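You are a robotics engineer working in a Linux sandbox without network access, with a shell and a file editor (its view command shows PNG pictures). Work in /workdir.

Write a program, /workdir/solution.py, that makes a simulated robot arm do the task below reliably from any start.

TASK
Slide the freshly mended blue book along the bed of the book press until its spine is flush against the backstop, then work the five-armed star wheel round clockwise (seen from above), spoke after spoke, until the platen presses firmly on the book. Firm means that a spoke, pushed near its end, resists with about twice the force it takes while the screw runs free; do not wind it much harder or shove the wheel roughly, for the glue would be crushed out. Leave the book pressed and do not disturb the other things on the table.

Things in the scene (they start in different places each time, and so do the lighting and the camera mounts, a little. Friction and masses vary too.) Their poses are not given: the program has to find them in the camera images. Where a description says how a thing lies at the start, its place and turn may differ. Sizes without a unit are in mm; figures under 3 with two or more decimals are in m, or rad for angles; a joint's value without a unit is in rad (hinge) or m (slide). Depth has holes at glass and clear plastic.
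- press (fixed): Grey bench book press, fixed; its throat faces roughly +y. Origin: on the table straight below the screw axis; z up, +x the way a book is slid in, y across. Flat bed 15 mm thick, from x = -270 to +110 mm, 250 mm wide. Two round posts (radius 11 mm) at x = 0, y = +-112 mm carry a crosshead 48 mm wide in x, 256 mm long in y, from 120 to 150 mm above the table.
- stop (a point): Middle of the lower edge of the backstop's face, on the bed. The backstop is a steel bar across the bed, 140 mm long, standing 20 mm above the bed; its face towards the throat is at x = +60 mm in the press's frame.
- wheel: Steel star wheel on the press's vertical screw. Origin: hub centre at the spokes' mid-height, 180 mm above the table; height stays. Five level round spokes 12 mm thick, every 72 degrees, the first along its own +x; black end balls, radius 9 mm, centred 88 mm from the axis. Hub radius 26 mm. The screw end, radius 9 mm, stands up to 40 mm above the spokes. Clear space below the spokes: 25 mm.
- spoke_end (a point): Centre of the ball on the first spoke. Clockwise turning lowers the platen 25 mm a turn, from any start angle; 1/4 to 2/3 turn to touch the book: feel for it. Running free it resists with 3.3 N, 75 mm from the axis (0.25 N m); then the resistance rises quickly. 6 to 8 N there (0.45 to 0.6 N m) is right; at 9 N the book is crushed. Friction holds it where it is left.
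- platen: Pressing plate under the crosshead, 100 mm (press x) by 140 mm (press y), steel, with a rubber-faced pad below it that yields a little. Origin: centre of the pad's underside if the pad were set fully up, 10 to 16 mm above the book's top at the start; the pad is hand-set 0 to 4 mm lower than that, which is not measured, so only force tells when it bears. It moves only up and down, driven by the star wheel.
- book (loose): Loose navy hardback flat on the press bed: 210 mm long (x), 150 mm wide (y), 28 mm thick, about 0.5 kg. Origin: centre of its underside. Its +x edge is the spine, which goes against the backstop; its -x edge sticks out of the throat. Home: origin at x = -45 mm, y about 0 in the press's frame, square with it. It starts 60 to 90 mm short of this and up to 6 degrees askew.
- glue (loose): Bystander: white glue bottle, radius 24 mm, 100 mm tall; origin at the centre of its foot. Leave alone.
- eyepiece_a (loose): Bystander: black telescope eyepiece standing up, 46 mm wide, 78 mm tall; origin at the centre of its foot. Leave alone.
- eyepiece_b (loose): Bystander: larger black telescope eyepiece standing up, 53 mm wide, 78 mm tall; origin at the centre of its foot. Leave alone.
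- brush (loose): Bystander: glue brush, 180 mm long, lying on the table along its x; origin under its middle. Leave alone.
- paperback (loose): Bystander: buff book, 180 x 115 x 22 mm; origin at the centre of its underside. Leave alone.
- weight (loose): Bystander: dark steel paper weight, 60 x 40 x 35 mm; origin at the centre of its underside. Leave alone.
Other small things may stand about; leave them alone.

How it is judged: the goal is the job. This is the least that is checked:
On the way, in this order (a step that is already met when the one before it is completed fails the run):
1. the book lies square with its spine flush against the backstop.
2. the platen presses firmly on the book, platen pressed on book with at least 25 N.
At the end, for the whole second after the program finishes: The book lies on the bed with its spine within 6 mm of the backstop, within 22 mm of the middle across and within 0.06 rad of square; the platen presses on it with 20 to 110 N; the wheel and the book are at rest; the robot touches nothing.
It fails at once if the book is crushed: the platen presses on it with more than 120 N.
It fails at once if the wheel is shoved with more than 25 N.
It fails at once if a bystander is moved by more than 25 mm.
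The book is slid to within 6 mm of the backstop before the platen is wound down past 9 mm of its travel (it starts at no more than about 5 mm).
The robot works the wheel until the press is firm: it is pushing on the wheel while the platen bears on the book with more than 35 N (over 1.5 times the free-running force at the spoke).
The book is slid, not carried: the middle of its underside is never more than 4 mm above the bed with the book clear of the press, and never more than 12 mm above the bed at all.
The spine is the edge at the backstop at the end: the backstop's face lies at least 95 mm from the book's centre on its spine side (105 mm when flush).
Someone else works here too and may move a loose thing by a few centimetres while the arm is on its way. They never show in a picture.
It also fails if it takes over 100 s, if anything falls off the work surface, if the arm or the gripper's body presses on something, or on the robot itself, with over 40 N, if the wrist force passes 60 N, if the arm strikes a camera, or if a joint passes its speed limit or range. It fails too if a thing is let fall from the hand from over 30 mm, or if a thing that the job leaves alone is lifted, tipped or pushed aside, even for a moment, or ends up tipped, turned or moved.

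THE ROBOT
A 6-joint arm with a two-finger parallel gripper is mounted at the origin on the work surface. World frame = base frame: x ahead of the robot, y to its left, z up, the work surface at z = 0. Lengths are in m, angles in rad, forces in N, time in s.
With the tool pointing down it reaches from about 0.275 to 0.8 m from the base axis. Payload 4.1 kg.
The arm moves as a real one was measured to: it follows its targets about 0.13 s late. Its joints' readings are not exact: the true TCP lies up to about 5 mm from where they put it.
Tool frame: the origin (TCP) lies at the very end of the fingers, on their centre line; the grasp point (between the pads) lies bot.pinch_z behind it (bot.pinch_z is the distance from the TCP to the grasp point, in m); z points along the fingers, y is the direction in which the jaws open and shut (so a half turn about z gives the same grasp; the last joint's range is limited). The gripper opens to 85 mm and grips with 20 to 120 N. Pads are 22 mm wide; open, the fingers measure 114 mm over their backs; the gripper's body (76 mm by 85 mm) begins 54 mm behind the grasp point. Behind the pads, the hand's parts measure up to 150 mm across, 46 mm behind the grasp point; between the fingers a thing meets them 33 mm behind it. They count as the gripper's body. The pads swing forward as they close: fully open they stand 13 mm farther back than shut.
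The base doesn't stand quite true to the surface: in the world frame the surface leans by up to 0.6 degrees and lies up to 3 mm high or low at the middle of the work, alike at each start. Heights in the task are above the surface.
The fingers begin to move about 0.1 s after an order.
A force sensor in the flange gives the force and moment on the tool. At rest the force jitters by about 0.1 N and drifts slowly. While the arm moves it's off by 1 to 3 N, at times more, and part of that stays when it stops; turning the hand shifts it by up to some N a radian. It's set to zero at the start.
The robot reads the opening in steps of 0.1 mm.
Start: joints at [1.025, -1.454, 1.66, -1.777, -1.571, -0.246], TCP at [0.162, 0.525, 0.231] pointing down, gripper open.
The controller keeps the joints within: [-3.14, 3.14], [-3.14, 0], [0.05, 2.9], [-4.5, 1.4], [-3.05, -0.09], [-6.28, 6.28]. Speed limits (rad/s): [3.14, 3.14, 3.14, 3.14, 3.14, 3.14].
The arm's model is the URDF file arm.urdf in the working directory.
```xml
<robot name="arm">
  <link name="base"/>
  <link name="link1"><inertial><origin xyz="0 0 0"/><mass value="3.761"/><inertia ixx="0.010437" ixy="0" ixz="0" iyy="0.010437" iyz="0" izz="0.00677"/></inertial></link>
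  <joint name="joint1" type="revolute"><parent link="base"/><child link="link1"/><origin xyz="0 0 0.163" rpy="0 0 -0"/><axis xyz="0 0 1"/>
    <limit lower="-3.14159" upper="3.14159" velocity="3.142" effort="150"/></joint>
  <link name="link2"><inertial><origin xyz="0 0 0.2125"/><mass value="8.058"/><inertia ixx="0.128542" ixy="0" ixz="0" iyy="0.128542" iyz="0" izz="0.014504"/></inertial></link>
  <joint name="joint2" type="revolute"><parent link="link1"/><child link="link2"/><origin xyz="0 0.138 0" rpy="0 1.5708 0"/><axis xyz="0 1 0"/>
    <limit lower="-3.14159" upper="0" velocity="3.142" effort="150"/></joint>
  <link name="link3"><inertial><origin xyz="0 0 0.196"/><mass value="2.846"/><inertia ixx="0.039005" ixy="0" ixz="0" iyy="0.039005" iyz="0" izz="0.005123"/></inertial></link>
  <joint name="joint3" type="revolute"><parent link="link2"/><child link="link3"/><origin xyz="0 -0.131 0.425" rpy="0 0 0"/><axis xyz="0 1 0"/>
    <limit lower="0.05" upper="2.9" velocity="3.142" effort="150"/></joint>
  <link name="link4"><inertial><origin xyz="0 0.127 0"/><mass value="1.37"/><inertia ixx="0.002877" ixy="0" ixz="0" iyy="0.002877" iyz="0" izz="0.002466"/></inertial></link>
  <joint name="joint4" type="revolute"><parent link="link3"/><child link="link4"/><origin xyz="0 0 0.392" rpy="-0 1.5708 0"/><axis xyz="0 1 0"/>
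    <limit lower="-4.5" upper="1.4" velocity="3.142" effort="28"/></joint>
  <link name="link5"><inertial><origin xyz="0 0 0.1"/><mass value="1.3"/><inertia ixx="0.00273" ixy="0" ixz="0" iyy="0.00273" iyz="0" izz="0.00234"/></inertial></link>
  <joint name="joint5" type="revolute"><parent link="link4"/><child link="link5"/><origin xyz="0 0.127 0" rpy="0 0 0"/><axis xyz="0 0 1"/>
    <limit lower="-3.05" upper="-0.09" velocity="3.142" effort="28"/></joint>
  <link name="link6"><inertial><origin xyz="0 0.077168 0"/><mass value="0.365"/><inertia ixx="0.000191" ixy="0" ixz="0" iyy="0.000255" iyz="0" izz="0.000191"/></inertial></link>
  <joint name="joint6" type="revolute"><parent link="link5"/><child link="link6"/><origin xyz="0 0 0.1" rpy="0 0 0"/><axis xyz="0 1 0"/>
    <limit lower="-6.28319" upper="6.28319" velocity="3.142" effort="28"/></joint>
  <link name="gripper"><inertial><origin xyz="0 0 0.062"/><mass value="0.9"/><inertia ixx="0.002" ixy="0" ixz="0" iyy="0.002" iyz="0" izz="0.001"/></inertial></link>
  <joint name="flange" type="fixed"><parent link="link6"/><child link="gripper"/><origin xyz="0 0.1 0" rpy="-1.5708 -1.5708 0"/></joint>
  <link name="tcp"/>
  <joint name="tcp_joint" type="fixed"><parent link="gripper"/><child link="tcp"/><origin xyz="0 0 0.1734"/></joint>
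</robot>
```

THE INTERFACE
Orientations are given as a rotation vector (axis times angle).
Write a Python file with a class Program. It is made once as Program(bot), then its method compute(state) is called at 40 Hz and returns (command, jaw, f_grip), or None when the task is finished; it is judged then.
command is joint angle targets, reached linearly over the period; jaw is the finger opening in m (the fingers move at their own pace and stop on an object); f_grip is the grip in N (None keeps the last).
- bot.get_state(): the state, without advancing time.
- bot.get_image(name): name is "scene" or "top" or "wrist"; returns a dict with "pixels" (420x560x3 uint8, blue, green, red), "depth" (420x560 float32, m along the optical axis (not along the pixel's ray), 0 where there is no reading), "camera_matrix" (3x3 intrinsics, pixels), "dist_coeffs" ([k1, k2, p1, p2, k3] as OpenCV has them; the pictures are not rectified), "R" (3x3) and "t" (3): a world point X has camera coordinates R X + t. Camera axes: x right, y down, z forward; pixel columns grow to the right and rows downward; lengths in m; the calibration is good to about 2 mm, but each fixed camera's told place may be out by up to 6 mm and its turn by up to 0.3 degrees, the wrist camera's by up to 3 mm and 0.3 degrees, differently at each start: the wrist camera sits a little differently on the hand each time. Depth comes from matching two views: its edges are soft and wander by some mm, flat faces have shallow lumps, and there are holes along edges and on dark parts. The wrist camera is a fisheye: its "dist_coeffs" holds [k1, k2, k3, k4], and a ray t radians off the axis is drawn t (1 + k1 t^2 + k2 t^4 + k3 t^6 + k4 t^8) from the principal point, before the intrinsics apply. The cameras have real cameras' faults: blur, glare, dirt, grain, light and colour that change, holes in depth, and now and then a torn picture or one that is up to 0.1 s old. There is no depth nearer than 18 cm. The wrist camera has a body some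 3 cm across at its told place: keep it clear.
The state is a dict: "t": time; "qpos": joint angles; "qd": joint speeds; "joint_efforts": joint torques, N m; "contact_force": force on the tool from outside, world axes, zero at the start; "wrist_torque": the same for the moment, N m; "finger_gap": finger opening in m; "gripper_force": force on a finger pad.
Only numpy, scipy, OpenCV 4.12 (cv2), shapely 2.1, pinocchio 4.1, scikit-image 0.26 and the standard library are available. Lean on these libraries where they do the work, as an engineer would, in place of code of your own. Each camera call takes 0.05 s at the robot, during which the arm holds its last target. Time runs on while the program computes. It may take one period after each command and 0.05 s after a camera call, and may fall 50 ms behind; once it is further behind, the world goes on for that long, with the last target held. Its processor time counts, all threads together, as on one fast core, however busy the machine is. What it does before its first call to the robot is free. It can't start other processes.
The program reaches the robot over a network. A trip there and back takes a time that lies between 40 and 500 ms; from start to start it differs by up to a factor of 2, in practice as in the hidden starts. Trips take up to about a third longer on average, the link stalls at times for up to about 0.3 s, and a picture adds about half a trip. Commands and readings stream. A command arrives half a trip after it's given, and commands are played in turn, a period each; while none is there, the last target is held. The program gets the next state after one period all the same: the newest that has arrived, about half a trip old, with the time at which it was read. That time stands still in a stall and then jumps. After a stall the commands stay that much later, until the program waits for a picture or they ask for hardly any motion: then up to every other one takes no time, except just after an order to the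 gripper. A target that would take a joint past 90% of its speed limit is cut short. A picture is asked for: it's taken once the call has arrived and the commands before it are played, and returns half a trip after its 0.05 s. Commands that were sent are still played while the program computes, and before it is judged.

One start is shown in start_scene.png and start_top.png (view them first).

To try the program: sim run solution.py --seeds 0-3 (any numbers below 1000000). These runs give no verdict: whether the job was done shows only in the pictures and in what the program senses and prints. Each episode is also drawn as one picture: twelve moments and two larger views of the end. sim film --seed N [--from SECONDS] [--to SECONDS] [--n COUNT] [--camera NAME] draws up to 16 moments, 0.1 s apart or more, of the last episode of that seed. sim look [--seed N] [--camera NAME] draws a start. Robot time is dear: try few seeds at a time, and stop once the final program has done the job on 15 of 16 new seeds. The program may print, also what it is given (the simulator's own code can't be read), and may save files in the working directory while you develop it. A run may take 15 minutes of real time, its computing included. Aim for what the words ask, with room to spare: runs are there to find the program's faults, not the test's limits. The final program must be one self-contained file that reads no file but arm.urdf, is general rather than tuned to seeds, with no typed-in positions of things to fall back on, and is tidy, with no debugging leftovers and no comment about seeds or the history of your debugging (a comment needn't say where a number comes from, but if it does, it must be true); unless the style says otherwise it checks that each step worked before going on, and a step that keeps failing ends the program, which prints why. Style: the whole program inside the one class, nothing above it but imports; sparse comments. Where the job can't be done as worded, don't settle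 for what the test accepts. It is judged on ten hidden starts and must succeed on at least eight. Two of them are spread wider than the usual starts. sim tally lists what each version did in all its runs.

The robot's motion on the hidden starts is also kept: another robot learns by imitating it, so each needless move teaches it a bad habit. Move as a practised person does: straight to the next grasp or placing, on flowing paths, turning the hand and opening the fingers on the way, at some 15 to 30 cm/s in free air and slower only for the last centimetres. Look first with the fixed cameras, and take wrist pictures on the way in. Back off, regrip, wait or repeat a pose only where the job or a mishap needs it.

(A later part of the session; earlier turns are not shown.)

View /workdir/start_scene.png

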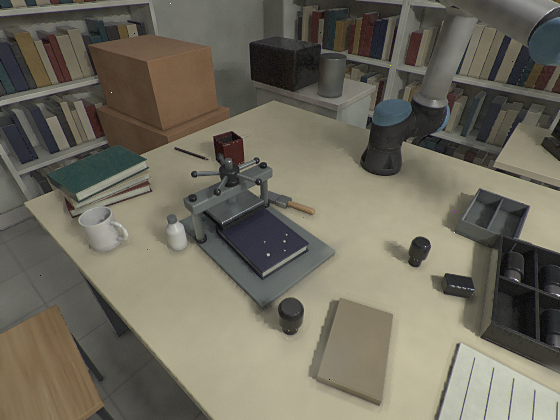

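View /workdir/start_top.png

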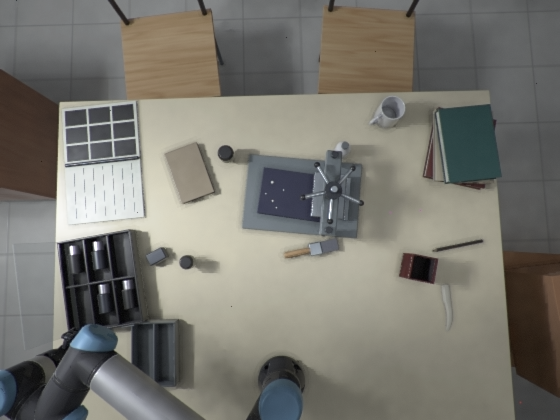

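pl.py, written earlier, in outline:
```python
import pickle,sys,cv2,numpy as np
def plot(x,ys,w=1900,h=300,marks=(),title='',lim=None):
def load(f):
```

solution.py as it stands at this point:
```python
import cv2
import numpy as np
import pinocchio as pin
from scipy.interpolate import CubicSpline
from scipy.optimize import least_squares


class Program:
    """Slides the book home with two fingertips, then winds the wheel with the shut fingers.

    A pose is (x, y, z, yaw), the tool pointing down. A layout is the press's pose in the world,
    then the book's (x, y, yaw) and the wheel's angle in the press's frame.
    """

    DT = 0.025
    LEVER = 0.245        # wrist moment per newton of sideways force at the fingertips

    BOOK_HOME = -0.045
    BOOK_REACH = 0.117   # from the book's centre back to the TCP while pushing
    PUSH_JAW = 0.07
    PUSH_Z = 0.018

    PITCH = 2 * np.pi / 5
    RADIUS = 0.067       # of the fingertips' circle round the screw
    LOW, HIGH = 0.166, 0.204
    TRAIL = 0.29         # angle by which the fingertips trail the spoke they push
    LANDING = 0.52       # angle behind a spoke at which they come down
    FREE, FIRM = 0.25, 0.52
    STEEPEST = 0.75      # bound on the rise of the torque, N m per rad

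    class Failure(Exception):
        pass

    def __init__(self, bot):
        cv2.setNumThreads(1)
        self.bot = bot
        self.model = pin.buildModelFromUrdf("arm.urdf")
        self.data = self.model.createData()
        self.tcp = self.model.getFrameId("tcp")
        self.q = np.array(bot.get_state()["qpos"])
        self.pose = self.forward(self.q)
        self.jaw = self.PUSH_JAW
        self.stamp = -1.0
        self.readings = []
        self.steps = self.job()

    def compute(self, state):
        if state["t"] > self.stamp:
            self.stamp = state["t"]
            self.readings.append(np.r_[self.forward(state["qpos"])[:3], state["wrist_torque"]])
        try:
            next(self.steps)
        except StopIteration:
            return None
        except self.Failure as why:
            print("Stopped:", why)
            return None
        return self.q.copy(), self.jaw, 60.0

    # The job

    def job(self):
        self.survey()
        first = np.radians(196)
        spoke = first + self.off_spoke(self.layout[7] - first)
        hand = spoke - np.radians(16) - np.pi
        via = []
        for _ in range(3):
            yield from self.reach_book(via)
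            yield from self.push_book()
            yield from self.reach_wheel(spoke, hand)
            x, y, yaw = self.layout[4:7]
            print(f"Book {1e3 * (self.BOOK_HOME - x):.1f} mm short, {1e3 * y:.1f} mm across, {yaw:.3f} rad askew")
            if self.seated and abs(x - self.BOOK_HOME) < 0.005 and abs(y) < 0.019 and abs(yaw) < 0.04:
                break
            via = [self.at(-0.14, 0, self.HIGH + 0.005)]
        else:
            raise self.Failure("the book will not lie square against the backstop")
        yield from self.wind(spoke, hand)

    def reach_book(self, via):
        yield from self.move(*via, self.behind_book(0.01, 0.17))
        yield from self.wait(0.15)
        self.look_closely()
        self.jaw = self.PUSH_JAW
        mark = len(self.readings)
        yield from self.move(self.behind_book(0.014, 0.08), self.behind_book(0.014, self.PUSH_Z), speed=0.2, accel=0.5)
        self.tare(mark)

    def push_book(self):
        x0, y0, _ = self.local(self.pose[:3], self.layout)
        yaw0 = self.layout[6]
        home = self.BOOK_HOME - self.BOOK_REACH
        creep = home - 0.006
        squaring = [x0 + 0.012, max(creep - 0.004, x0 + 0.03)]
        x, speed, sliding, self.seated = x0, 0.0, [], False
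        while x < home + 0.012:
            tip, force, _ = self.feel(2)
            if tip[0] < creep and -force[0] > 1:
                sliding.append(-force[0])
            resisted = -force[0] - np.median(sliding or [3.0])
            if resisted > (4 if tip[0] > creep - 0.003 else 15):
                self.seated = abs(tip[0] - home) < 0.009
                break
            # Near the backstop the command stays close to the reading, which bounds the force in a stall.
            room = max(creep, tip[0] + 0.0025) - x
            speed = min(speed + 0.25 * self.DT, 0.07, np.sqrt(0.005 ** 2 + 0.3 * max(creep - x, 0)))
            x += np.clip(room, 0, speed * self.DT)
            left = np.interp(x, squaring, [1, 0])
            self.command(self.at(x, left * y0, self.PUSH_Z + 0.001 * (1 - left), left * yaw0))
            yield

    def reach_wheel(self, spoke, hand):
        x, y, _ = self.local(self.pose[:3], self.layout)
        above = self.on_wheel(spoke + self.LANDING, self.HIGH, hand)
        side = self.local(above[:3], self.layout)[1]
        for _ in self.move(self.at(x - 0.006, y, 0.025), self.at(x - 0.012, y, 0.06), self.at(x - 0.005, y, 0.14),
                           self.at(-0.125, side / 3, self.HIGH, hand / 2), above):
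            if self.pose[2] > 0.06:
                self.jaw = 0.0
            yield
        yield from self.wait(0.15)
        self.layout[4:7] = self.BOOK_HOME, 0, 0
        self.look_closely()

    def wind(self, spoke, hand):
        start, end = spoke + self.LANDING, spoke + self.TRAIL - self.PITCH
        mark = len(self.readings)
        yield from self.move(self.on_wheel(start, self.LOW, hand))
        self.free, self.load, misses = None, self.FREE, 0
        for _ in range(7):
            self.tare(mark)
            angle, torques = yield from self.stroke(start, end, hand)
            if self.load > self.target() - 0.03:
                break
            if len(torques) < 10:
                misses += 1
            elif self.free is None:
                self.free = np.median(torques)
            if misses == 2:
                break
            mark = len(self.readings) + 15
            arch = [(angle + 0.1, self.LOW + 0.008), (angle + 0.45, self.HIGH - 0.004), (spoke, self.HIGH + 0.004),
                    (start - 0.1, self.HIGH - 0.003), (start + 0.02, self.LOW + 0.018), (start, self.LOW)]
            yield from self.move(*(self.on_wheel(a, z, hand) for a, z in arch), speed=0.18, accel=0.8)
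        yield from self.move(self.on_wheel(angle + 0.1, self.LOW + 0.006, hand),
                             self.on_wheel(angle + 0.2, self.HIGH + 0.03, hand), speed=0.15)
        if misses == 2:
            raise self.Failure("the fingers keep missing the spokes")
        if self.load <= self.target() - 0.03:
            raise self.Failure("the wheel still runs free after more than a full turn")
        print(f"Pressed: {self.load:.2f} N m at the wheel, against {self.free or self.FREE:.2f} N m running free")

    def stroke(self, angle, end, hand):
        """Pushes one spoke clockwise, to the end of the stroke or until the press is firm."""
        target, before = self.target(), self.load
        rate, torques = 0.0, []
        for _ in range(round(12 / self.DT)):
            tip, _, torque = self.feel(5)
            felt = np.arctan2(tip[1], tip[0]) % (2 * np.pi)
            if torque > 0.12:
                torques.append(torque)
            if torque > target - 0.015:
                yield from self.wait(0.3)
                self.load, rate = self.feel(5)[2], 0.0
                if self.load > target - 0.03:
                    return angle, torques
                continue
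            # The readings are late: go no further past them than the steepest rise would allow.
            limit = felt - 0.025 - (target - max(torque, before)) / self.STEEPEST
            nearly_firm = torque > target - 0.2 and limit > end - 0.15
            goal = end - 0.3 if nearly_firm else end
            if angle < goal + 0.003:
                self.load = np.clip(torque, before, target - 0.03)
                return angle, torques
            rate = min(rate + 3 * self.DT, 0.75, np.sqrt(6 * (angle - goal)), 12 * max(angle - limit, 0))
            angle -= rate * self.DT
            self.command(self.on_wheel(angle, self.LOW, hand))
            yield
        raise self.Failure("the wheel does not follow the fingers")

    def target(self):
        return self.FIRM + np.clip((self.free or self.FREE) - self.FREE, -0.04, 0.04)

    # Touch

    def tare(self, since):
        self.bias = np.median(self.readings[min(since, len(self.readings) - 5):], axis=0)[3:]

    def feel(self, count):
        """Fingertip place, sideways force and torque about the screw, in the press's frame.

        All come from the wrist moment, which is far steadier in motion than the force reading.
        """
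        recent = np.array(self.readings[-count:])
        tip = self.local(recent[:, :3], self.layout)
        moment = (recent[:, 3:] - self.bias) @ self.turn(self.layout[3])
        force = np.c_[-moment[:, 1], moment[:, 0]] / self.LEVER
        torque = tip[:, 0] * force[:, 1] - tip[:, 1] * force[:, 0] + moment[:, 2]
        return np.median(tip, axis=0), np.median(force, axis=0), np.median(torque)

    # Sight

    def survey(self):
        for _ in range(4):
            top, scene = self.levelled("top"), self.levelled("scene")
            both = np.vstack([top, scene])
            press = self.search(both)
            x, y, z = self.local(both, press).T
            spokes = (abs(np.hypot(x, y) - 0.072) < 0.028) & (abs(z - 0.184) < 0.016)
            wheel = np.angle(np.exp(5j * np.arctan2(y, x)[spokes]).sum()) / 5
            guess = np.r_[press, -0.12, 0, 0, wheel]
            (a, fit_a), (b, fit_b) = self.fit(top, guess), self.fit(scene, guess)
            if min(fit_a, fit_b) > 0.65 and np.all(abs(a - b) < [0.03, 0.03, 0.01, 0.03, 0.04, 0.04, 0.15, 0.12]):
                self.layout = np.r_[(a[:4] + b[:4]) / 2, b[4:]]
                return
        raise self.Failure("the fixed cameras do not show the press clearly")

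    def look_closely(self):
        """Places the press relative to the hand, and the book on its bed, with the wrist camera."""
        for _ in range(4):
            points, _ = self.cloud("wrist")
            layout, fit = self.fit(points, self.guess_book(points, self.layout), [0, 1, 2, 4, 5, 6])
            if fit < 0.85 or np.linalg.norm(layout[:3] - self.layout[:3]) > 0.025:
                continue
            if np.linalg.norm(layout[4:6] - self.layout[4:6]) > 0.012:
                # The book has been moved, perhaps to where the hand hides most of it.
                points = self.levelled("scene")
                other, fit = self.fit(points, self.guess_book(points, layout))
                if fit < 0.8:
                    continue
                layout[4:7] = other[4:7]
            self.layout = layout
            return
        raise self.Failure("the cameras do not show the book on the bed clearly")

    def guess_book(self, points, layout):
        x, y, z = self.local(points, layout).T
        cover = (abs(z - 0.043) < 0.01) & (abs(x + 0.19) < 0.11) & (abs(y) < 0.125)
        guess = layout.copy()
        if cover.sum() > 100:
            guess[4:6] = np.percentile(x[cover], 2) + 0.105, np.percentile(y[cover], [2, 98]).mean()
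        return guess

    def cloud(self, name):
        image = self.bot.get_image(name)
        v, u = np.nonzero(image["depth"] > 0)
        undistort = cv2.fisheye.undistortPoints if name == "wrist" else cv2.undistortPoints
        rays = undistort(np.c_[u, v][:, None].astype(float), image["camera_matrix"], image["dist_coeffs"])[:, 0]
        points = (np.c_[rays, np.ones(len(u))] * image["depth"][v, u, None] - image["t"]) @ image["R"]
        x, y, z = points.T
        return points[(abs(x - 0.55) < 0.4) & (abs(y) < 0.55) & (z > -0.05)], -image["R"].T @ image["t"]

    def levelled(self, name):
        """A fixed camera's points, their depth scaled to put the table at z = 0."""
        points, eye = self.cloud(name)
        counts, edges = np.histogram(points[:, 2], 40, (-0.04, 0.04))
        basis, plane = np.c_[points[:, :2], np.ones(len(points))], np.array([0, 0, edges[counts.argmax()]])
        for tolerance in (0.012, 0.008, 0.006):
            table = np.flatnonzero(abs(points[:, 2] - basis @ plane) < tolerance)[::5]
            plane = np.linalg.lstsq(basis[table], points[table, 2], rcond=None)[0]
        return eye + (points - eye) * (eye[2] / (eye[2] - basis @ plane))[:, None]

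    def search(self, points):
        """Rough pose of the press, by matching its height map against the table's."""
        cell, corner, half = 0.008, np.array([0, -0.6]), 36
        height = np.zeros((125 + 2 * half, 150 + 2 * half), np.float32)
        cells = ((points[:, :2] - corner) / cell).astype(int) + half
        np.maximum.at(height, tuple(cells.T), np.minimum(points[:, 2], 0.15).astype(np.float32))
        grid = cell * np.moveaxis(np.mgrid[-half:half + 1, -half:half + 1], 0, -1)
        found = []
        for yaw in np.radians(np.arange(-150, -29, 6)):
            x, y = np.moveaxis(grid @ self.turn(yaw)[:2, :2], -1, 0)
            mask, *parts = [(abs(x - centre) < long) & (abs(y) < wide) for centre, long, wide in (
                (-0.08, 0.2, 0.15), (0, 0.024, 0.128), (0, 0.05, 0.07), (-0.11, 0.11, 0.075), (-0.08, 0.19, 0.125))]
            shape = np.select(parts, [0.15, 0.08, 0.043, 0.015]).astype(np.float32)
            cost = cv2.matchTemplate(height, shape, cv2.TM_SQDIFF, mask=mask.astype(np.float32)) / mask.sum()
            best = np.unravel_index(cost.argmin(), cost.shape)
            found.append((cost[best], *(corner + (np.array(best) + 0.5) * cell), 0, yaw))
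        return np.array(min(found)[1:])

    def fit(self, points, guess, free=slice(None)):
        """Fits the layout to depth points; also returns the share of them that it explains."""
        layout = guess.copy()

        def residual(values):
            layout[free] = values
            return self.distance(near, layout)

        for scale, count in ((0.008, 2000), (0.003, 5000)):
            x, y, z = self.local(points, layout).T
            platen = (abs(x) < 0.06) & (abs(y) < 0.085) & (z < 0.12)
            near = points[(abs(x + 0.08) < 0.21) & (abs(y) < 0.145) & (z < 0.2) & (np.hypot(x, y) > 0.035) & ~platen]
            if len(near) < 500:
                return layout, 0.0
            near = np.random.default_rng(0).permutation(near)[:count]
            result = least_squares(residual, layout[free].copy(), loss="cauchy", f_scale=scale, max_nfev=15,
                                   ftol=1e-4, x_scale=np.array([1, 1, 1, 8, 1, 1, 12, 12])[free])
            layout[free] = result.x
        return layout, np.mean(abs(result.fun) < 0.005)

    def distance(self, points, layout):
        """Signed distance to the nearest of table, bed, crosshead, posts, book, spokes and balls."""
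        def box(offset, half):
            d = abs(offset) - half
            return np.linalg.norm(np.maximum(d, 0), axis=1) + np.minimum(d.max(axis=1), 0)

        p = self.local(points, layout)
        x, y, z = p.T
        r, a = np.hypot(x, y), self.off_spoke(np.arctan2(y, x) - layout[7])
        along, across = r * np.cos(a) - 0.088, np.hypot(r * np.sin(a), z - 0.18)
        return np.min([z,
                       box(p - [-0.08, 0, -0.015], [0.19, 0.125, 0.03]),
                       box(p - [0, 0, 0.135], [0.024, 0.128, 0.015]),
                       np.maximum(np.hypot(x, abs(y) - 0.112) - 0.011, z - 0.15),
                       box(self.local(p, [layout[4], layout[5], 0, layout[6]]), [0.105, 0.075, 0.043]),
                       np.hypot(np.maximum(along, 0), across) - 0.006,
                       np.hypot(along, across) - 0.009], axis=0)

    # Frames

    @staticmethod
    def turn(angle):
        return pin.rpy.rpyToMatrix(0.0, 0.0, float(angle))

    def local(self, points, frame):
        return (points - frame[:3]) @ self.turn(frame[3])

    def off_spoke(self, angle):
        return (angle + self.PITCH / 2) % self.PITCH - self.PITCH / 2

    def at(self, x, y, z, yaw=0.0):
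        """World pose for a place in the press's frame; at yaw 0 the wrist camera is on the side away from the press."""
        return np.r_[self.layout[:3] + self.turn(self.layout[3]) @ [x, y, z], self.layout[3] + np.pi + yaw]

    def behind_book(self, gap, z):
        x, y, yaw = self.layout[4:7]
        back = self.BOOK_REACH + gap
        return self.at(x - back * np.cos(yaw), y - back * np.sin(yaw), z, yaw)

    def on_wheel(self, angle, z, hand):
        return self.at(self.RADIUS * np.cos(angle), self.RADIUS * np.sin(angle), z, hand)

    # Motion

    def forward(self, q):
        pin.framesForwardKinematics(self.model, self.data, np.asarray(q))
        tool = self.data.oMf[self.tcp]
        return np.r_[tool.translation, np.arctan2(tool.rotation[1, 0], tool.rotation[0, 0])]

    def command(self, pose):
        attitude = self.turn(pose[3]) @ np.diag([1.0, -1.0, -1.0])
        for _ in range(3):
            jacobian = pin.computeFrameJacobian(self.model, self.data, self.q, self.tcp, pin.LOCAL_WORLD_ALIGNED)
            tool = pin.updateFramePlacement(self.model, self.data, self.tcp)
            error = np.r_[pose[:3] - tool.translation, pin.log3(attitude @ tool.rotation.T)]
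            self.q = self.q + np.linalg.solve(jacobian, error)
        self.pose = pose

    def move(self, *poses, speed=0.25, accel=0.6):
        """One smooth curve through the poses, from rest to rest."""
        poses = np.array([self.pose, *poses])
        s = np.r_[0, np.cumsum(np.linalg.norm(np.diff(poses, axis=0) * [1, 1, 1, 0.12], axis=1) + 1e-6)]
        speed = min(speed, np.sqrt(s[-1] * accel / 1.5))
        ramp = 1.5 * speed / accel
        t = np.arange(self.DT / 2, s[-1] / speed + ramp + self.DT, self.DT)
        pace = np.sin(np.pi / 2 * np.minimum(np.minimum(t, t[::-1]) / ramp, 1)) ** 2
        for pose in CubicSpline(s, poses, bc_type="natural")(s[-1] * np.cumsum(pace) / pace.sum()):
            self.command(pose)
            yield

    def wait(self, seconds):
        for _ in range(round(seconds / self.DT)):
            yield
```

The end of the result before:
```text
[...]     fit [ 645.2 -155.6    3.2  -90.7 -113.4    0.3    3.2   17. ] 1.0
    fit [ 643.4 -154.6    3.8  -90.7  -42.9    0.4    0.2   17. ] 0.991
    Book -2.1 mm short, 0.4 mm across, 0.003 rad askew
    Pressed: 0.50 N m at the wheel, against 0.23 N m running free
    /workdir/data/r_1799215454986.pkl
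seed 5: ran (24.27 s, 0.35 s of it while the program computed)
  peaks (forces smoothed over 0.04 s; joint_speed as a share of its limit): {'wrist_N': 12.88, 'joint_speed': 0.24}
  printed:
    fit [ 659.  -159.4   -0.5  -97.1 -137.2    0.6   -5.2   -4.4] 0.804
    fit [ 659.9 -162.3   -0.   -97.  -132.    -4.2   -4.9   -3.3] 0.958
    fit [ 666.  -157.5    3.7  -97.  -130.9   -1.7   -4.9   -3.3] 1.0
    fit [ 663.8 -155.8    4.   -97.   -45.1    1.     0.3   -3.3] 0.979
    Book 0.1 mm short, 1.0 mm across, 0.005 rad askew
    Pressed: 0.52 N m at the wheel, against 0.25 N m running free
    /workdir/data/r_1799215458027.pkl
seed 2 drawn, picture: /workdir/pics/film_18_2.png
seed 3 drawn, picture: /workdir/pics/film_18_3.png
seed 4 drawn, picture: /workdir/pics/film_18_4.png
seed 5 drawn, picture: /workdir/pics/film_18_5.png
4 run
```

```bash
cd /workdir; cat > off.py <<'E'
from pl import *
from solution import Program
np.set_printoptions(precision=1,suppress=True,linewidth=200)
U=[1e3,1e3,1e3,57.3,1e3,1e3,57.3,57.3]
class B:
    def get_state(s): return {'qpos':[1.025,-1.454,1.66,-1.777,-1.571,-0.246]}
    def get_image(s,n): return s.im
b=B();P=Program(b)
def view(pts,lay,S=2000):
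    p=P.local(pts,lay);im=np.zeros((640,640,3),np.uint8)
    c=cv2.applyColorMap(np.clip((p[:,2]+.005)/.06*255,0,255).astype(np.uint8),cv2.COLORMAP_TURBO)[:,0]
    f=lambda x,y:(int((x+.3)*S),int((.16-y)*S))
    for q,k in zip(p,c):
        if -.3<q[0]<.02 and abs(q[1])<.16: cv2.circle(im,f(*q[:2]),1,k.tolist(),-1)
    k=np.array([[-1,-1],[-1,1],[1,1],[1,-1]])
    for poly in (k*[.19,.125]+[-.08,0],(k*[.105,.075])@rot(lay[6])[:2,:2].T+lay[4:6]):
        cv2.polylines(im,[np.array([f(*q) for q in poly])],True,(255,255,255))
    return im
if __name__=='__main__':
  o=[]
  for f in sys.argv[1:]:
    d,A=load(f);lays=[A['lay'][i] for i in range(1,len(A['t'])) if (A['lay'][i]!=A['lay'][i-1]).any()]
    W=[im for n,im in d['ims'] if n=='wrist'];row=[]
    for im,l in zip(W[:2],lays):
        b.im=im;pts=P.cloud('wrist')[0];row.append(view(pts,l));print(l*U)
    b.im=d['ims'][-1][1];pts=P.levelled('scene');l,q=P.fit(pts,d['layout']);print(l*U,q);row.append(view(pts,l));o.append(np.hstack(row))
  cv2.imwrite('t.png',np.vstack(o))
E
python off.py data/r_1799215457305.pkl data/r_1799215466785.pkl
```

View /workdir/t.png

```text
[ 532.8 -180.7    5.1 -103.3 -114.7    0.8   -4.8  -19.7]
[ 529.7 -179.4    5.6 -103.3  -46.2    4.8    2.2  -19.7]
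[ 525.7 -171.2   -0.3 -103.2  -42.    -3.5   -0.5  364.8] 0.9608
[ 571.9 -237.6    7.3  -87.9 -130.7    0.4   -2.8   19.2]
[ 570.4 -236.2    7.9  -87.9  -45.     2.5    2.4   19.2]
[ 566.5 -237.5   -0.1  -87.9  -42.3   -4.8   -0.1   43.6] 0.9592
```

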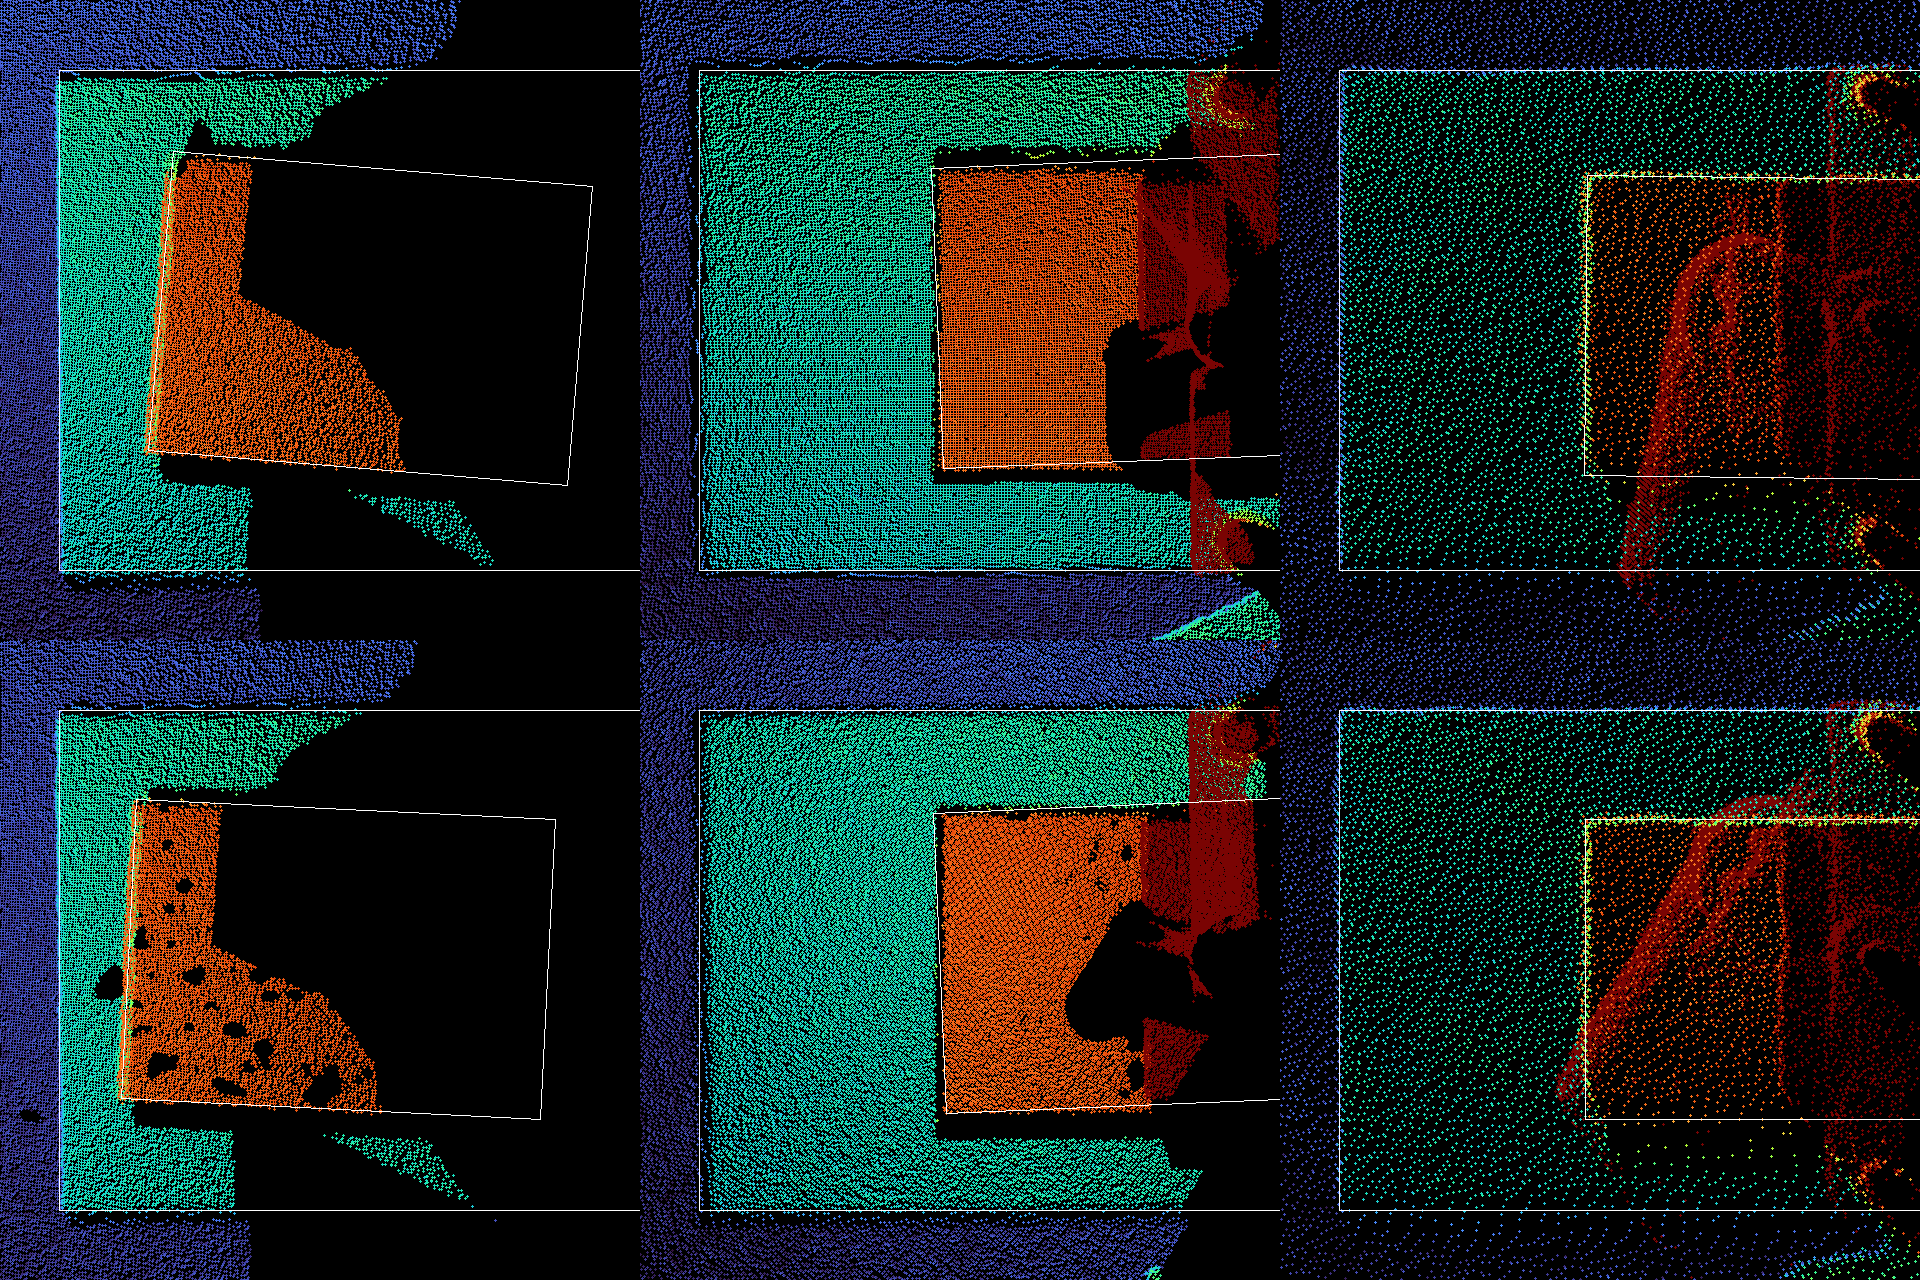

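```bash
cd /workdir; cat > off2.py <<'E'
from off import *
import glob
for f in sorted(glob.glob('data/r_*'))[2:]:
    d,A=load(f);lays=[A['lay'][i] for i in range(1,len(A['t'])) if (A['lay'][i]!=A['lay'][i-1]).any()]
    W=[im for n,im in d['ims'] if n=='wrist']
    for k,(im,l) in enumerate(zip(W[:2],lays)):
      for thr in (1,.014,.010,.007):
        D=im['depth'];big=cv2.dilate(D,np.ones((3,3)));small=cv2.erode(np.where(D>0,D,9).astype(np.float32),np.ones((3,3)))
        b.im=dict(im,depth=np.where(big-small<thr,D,0));pts=P.cloud('wrist')[0]
        out=[]
        for dl in (-1,1):
            g=P.guess_book(pts,l+dl*np.array([.006,.006,0,0,0,0,.05,0]));v,q=P.fit(pts,g,[0,1,2,4,5,6]);out.append((v*U)[[0,1,2,4,5,6]])
        print(k,thr,*out)
    print()
E
python off2.py
```

```bash
cd /workdir; cat > an2.py <<'E'
from pl import *
np.set_printoptions(precision=3,suppress=True,linewidth=200)
o=[]
for f in sys.argv[1:]:
    d,A=load(f);L=d['layout'];R=rot(L[3]);t=A['t'];tag=A['tag']
    M=(A['wrist_torque']-A['bias'])@R;p=(A['p'][:,:3]-A['lay'][:,:3])@R;c=(A['cmd'][:,:3]-A['lay'][:,:3])@R
    G=np.c_[-M[:,1],M[:,0]]/.245;tau=p[:,0]*G[:,1]-p[:,1]*G[:,0]+M[:,2]
    w=np.array(['wind' in x for x in tag]);sp=np.r_[0,np.linalg.norm(np.diff(A['cmd'][:,:3],axis=0),axis=1)/.025]
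    o.append(plot(t,[np.where(w,tau/.075,-G[:,0]/2),sp*40,p[:,2]*40],marks=A['marks'],h=330,lim=(-1,11)))
cv2.imwrite('t.png',np.vstack(o))
E
python an2.py $(grep -o '/workdir/data/r_.*pkl' log1.txt)
```

View /workdir/t.png

```text
0 1 [ 645.7 -155.6    3.2 -113.    -0.5    3. ] [ 645.1 -155.6    3.3 -113.1    0.2    2.9]
0 0.014 [ 646.6 -155.4    3.2 -112.9   -1.5    2.8] [ 646.2 -155.7    3.2 -113.2   -0.9    3. ]
0 0.01 [ 647.6 -155.8    3.3 -113.7   -2.5    3.3] [ 647.  -155.9    3.2 -113.9   -1.9    2.5]
0 0.007 [ 647.4 -156.5    3.3 -114.5   -2.3    3.2] [ 647.  -156.5    3.3 -114.6   -1.7    3. ]
1 1 [ 643.2 -154.5    3.8  -42.7    0.7    0.1] [ 643.4 -154.5    3.8  -43.9    3.8    2.2]
1 0.014 [ 643.5 -154.6    3.7  -42.8    0.5    1.2] [ 643.7 -154.6    3.8  -42.9    1.2    0.4]
1 0.01 [ 642.8 -154.4    3.8  -42.2    0.9    0.4] [ 643.6 -154.5    3.8  -42.5    1.     1.1]
1 0.007 [ 642.6 -154.5    3.8  -42.5    2.8    0.5] [ 643.7 -154.5    3.8  -42.8   -0.2   -0.1]

0 1 [ 531.8 -180.4    5.1 -115.1    2.1   -4.5] [ 532.7 -180.6    5.1 -114.7    0.8   -4.1]
0 0.014 [ 535.2 -181.1    5.1 -114.8   -0.7   -4. ] [ 535.1 -181.2    5.1 -114.7   -1.3   -4.3]
0 0.01 [ 535.3 -181.6    5.1 -115.5   -1.5   -4.4] [ 535.7 -181.5    5.1 -115.    -1.5   -4. ]
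0 0.007 [ 527.7 -180.3    5.  -115.5    6.1   -4.4] [ 535.1 -182.5    5.2 -116.1   -1.2   -4. ]
1 1 [ 529.2 -179.     5.5  -45.4    5.3    1.3] [ 530.4 -179.4    5.6  -47.1    5.2    3.2]
1 0.014 [ 528.5 -178.9    5.5  -43.8    4.6    1.6] [ 528.7 -178.8    5.5  -49.8    3.8    1. ]
1 0.01 [ 528.2 -178.8    5.5  -45.9    5.4    1.9] [ 527.4 -178.7    5.5  -46.6    4.7    3.4]
1 0.007 [ 527.7 -178.8    5.5  -43.8    4.6    1. ] [ 526.8 -178.6    5.5  -43.4    5.6    0.2]

0 1 [ 668.1 -157.8    3.7 -131.2   -4.1   -4.9] [ 667.1 -157.7    3.7 -130.9   -2.6   -4.9]
0 0.014 [ 668.5 -157.8    3.7 -131.    -3.9   -4.9] [ 669.4 -157.9    3.7 -130.9   -4.8   -4.9]
0 0.01 [ 669.2 -158.1    3.7 -131.2   -4.6   -4.8] [ 669.2 -157.9    3.7 -130.8   -4.8   -4.6]
0 0.007 [ 670.3 -158.8    3.7 -132.    -5.9   -4.8] [ 669.1 -158.8    3.8 -132.1   -5.    -4.4]
1 1 [ 663.8 -155.8    4.1  -48.4    0.2    0.1] [ 663.9 -155.8    4.   -49.6    1.3    0.3]
1 0.014 [ 663.  -155.6    4.   -51.     0.4    0.1] [ 663.4 -155.8    4.   -43.5    1.2    0.3]
1 0.01 [ 661.8 -155.5    4.   -44.8    5.1    1.9] [ 662.2 -155.7    4.   -44.1    1.7    0. ]
1 0.007 [ 662.3 -155.6    4.   -43.3    1.1   -0.6] [ 661.9 -155.6    4.   -44.3   -0.3    0.5]

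0 1 [ 571.9 -237.6    7.3 -130.8   -0.1   -3. ] [ 572.9 -237.5    7.3 -130.7   -0.8   -2.9]
0 0.014 [ 574.1 -237.4    7.3 -130.7   -2.8   -3.1] [ 574.1 -237.5    7.3 -130.8   -2.4   -2.9]
0 0.01 [ 574.9 -237.5    7.3 -130.8   -3.    -3. ] [ 574.3 -237.4    7.3 -130.5   -2.3   -2.9]
0 0.007 [ 567.3 -238.2    7.3 -131.4    4.5   -3.2] [ 575.2 -237.9    7.3 -131.    -3.1   -2.7]
1 1 [ 571.  -236.1    8.   -44.4    1.9    2.7] [ 570.4 -236.2    7.9  -47.6    0.1    0.1]
1 0.014 [ 571.1 -236.1    7.9  -42.5   -1.     0.1] [ 570.7 -236.2    8.   -42.4   -3.5    0.1]
1 0.01 [ 569.8 -236.2    7.9  -42.2   -1.5    1. ] [ 572.  -236.     8.   -45.8   -1.3    3. ]
1 0.007 [ 570.  -236.2    8.   -42.3    0.3    0.2] [ 570.5 -236.     8.   -45.     0.8    3.4]
```

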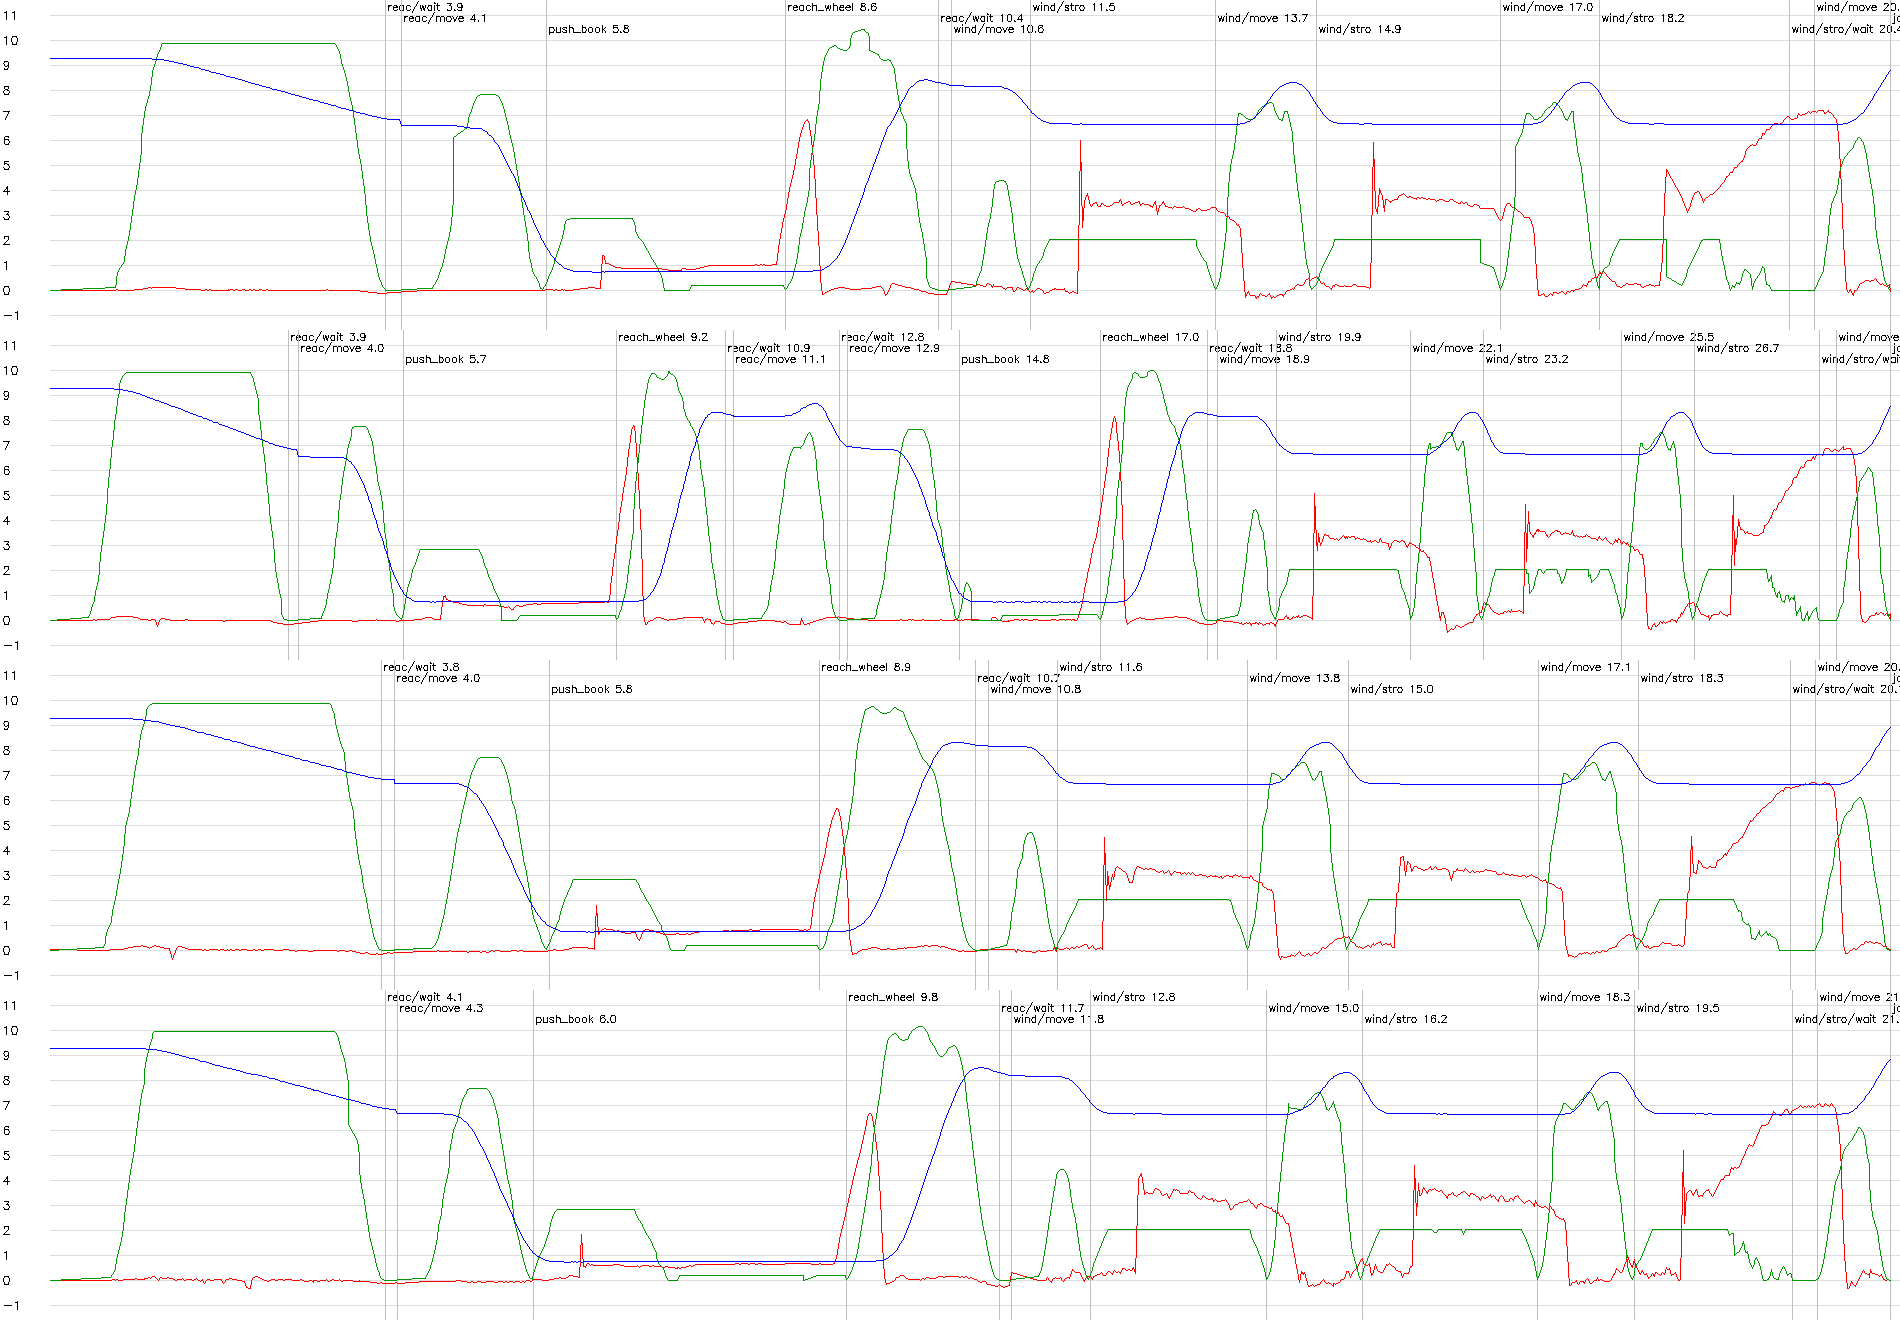

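```bash
cd /workdir; python - <<'E'
s=open('solution.py').read()
a=s.index("    def look_closely");b=s.index("    def guess_book")
s=s[:a]+'''    def look_closely(self):
        """Places the press relative to the hand, and the book on its bed, with the wrist camera."""
        for _ in range(4):
            points, _ = self.cloud("wrist")
            layout, fit = self.fit(points, self.guess_book(points, self.layout), [0, 1, 2, 4, 5, 6])
            if fit > 0.85 and np.linalg.norm(layout[:3] - self.layout[:3]) < 0.025:
                break
        else:
            raise self.Failure("the wrist camera does not show the bed clearly")
        moved = np.linalg.norm(layout[4:6] - self.layout[4:6]) > 0.012
        self.layout = layout
        if moved:
            # The hand may hide most of a book that is not where it was.
            self.find_book()

    def find_book(self):
        for _ in range(4):
            points = self.levelled("scene")
            layout, fit = self.fit(points, self.guess_book(points, self.surveyed))
            if fit > 0.8 and np.all(abs(layout - self.surveyed)[:4] < [0.008, 0.008, 0.008, 0.02]):
                self.layout[4:7] = layout[4:7]
                return
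        raise self.Failure("the scene camera does not show the book clearly")

'''+s[b:]
s=s.replace("""                self.layout = np.r_[(a[:4] + b[:4]) / 2, b[4:]]
""","""                self.surveyed, self.layout = b, np.r_[(a[:4] + b[:4]) / 2, b[4:]]
""")
s=s.replace("""        yield from self.wait(0.15)
        self.layout[4:7] = self.BOOK_HOME, 0, 0
        self.look_closely()
""","")
s=s.replace("""            x, y, yaw = self.layout[4:7]
            print(""","""            self.find_book()
            x, y, yaw = self.layout[4:7]
            print(""")
s=s.replace("abs(x - self.BOOK_HOME) < 0.005 and","self.BOOK_HOME - x < 0.003 and")
s=s.replace("room = max(creep, tip[0] + 0.0025) - x","room = max(creep + 0.002, tip[0] + 0.0025) - x")
s=s.replace("""        mark = len(self.readings)
        yield from self.move(self.on_wheel(start""","""        mark = len(self.readings) + 10
        yield from self.move(self.on_wheel(start""")
open('solution.py','w').write(s)
E
cat > st.py <<'E'
from pl import *
import re
np.set_printoptions(precision=2,suppress=True,linewidth=200)
txt=open(sys.argv[1]).read()
for seed,f in re.findall(r'seed (\d+): .*?(/workdir/data/r_\d+.pkl)',txt,re.S):
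    d,A=load(f);L=d['layout'];R=rot(L[3]);t=A['t'];tag=A['tag']
    M=(A['wrist_torque']-A['bias'])@R;F=A['contact_force']@R;p=(A['p'][:,:3]-A['lay'][:,:3])@R
    G=np.c_[-M[:,1],M[:,0]]/.245;tau=p[:,0]*G[:,1]-p[:,1]*G[:,0]+M[:,2]
    m=np.where(tag=='job/push_book')[0];l=A['lay'][m[0]];m=m[12:];touch=p[m[np.argmax(-G[m,0]>.9)],0]-(l[4]-.117)
    w=np.where(['wind' in x for x in tag])[0]
    if not len(w):print(seed,'no wind');continue
    ang=np.arctan2(p[:,1],p[:,0])%(2*np.pi)
    k=[i for i in w if 'stroke' in tag[i] and 'stroke' not in tag[i-1]];last=np.arange(k[-1],w[-1]);r=last[(tau[last]>.33)&(tau[last]<.5)&np.array(['stroke' in x for x in tag[last]])]
    sl=-np.polyfit(ang[r[2:]],tau[r[2:]],1)[0] if len(r)>5 else np.nan
    j=np.where(tag=='job/wind/stroke/wait')[0][-8:];e=np.arange(len(t)-5,len(t))
    dF=F[j].mean(0)-F[e].mean(0);tF=(p[j[0],0]*dF[1]-p[j[0],1]*dF[0]+M[j,2].mean()-M[e,2].mean())
    air=np.array([('move' in x or 'wheel' in x) for x in tag])&(p[:,2]>.06)&(abs(p[:,2]-.166)>.004)
    print(seed,'T %.1f touch %.1f stop %.1f strokes %d slope %.2f final N %.2f (by force sensor %.2f) peakwheel %.1f air %.1f endang %.0f'%(t[-1],touch*1e3,p[m[-1],0]*1e3+162,len(k),sl,tau[j].mean()/.075,tF/.075,np.linalg.norm(G[w],axis=1).max(),np.linalg.norm(G[air],axis=1).max(),np.degrees(ang[k[-1]]-ang[j[0]])),'book moved',(l[4:7]-d['surveyed'][4:7])*[1e3,1e3,57])
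E
cat solution.py wrap.txt > dev.py; sim run dev.py --seeds 6-13 > log2.txt; grep -v -e printed -e drawn -e /data/ log2.txt | sed 's/(forces.*limit)//'; python st.py log2.txt
```

```text
seed 6: ran (23.25 s, 0.38 s of it while the program computed)
  peaks : {'wrist_N': 11.46, 'joint_speed': 0.2}
    fit [ 533.6 -223.5    0.2  -94.2 -105.2   -0.3   -3.    22.9] 0.804
    fit [ 536.5 -222.6    0.2  -94.  -103.    -1.5   -1.9   22.9] 0.961
    fit [ 542.  -221.5    7.5  -94.1 -103.9    2.2   -0.9   22.9] 1.0
    fit [ 536.4 -222.5    0.2  -94.2  -41.5   -3.    -0.6   22.3] 0.961
    Book -3.5 mm short, -3.0 mm across, -0.010 rad askew
    Pressed: 0.52 N m at the wheel, against 0.25 N m running free
seed 7: ran (22.13 s, 0.4 s of it while the program computed)
  peaks : {'wrist_N': 12.04, 'joint_speed': 0.34}
    fit [ 630.8  -93.    -0.5  -94.6 -137.     6.3   -2.1   11.4] 0.817
    fit [ 628.1  -90.6   -0.2  -94.5 -132.9    1.    -2.9    9.1] 0.963
    fit [ 639.2  -91.4    6.6  -94.5 -133.2    2.9   -1.8    9.1] 1.0
    fit [628.1 -90.4  -0.3 -94.5 -42.7  -2.1  -0.4   9.5] 0.964
    Book -2.3 mm short, -2.1 mm across, -0.007 rad askew
    Pressed: 0.65 N m at the wheel, against 0.27 N m running free
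seed 8: ran (23.05 s, 0.31 s of it while the program computed)
  peaks : {'wrist_N': 11.33, 'joint_speed': 0.24}
    fit [ 545.5  -42.8   -0.3  -81.2 -111.4   -1.1    0.    -7.4] 0.83
    fit [ 546.5  -39.1   -0.7  -81.5 -106.1   -4.8   -1.5   -7.3] 0.958
    fit [ 548.8  -38.8    4.5  -81.4 -107.3   -1.8   -0.6   -7.3] 1.0
    fit [546.5 -39.2  -0.7 -81.5 -42.4  -3.5  -0.7  -7.1] 0.963
    Book -2.6 mm short, -3.5 mm across, -0.012 rad askew
    Pressed: 0.53 N m at the wheel, against 0.26 N m running free
seed 9: ran (23.61 s, 0.32 s of it while the program computed)
  peaks : {'wrist_N': 17.4, 'joint_speed': 0.28}
    fit [ 492.6 -271.1   -0.1  -81.5 -114.     6.     4.4   -1.5] 0.825
    fit [ 481.5 -269.8    0.2  -81.6 -110.     2.1    4.7   -1.7] 0.954
    fit [ 493.1 -270.9    6.2  -81.6 -111.9    5.6    5.5   -1.7] 1.0
    fit [ 481.3 -269.7    0.2  -81.7  -43.    -2.8   -0.7   -1.4] 0.947
    Book -2.0 mm short, -2.8 mm across, -0.012 rad askew
    Pressed: 0.53 N m at the wheel, against 0.26 N m running free
seed 10: ran (22.05 s, 0.36 s of it while the program computed)
  peaks : {'wrist_N': 16.83, 'joint_speed': 0.21}
    fit [ 512.8 -281.3   -0.1 -101.3 -120.    -4.8    3.6  -30.8] 0.81
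    fit [ 511.3 -277.5    0.3 -101.7 -116.    -7.6    4.2  -29.6] 0.953
    fit [ 515.5 -282.1    4.7 -101.5 -117.6   -3.9    5.2  -29.6] 1.0
    fit [ 511.2 -277.3    0.4 -101.8  -41.9   -1.7   -0.5  -30. ] 0.952
    Book -3.1 mm short, -1.7 mm across, -0.008 rad askew
    Pressed: 0.55 N m at the wheel, against 0.25 N m running free
seed 11: ran (20.87 s, 0.35 s of it while the program computed)
  peaks : {'wrist_N': 13.62, 'joint_speed': 0.33}
    fit [ 459.9 -193.1   -0.2 -105.3 -131.2    6.7   -3.5    5.2] 0.802
    fit [ 463.7 -196.6    0.1 -104.9 -127.6    2.4   -3.8    4.7] 0.957
    fit [ 474.  -196.3    4.1 -105.1 -128.8    4.8   -3.3    4.7] 1.0
    fit [ 463.4 -196.4    0.1 -105.   -42.3   -2.8   -0.8    4.5] 0.958
    Book -2.7 mm short, -2.8 mm across, -0.013 rad askew
    Pressed: 0.55 N m at the wheel, against 0.28 N m running free
seed 12: ran (20.33 s, 0.4 s of it while the program computed)
  peaks : {'wrist_N': 11.76, 'joint_speed': 0.33}
    fit [ 611.5 -210.    -0.2 -100.4 -125.9   -2.6   -5.     9.6] 0.81
    fit [ 610.3 -210.1    0.  -100.8 -121.2   -6.2   -4.2    7.9] 0.958
    fit [ 613.7 -211.3    6.8 -100.6 -122.2   -2.4   -4.3    7.9] 1.0
    fit [ 610.5 -210.4    0.1 -100.7  -42.4   -5.8   -0.2    8. ] 0.962
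    Book -2.6 mm short, -5.8 mm across, -0.003 rad askew
    Pressed: 0.53 N m at the wheel, against 0.25 N m running free
seed 13: ran (20.55 s, 0.39 s of it while the program computed)
  peaks : {'wrist_N': 13.78, 'joint_speed': 0.32}
    fit [ 653.1 -150.     0.3  -98.  -136.5    6.5   -4.8    8.5] 0.808
    fit [ 642.3 -152.2   -0.   -98.2 -130.4    2.    -5.3    7.6] 0.962
    fit [ 656.5 -152.2    7.5  -98.1 -130.2    4.1   -4.8    7.6] 0.999
    fit [ 642.2 -152.2   -0.   -98.1  -42.2   -2.4   -0.5    7.5] 0.96
    Book -2.8 mm short, -2.4 mm across, -0.008 rad askew
    Pressed: 0.54 N m at the wheel, against 0.27 N m running free
8 run
6 T 21.7 touch -0.6 stop -0.4 strokes 3 slope 0.52 final N 6.90 (by force sensor 6.71) peakwheel 10.5 air 1.2 endang 52 book moved [-0.89  3.7   0.96]
7 T 20.6 touch -1.1 stop -0.6 strokes 3 slope nan final N 8.34 (by force sensor 7.70) peakwheel 12.9 air 1.2 endang 20 book moved [-0.23  1.98  1.14]
8 T 21.3 touch -1.0 stop -1.0 strokes 3 slope 0.54 final N 7.04 (by force sensor 7.20) peakwheel 9.8 air 1.1 endang 79 book moved [-1.17  2.98  0.96]
9 T 22.1 touch 1.6 stop 0.9 strokes 3 slope 0.53 final N 7.09 (by force sensor 6.65) peakwheel 10.3 air 0.7 endang 91 book moved [-1.93  3.58  0.75]
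10 T 20.5 touch -0.7 stop -1.6 strokes 3 slope 0.66 final N 7.15 (by force sensor 7.20) peakwheel 11.8 air 0.7 endang 29 book moved [-1.62  3.75  1.03]
11 T 19.1 touch -3.6 stop -2.7 strokes 2 slope 0.51 final N 7.39 (by force sensor 6.59) peakwheel 9.6 air 0.6 endang 79 book moved [-1.18  2.38  0.55]
12 T 18.8 touch 1.4 stop 0.6 strokes 2 slope 0.50 final N 7.08 (by force sensor 7.24) peakwheel 10.4 air 1.5 endang 76 book moved [-0.96  3.84 -0.13]
13 T 18.9 touch 0.9 stop 0.1 strokes 2 slope 0.49 final N 7.24 (by force sensor 7.15) peakwheel 10.2 air 0.5 endang 54 book moved [0.22 2.11 0.47]
```

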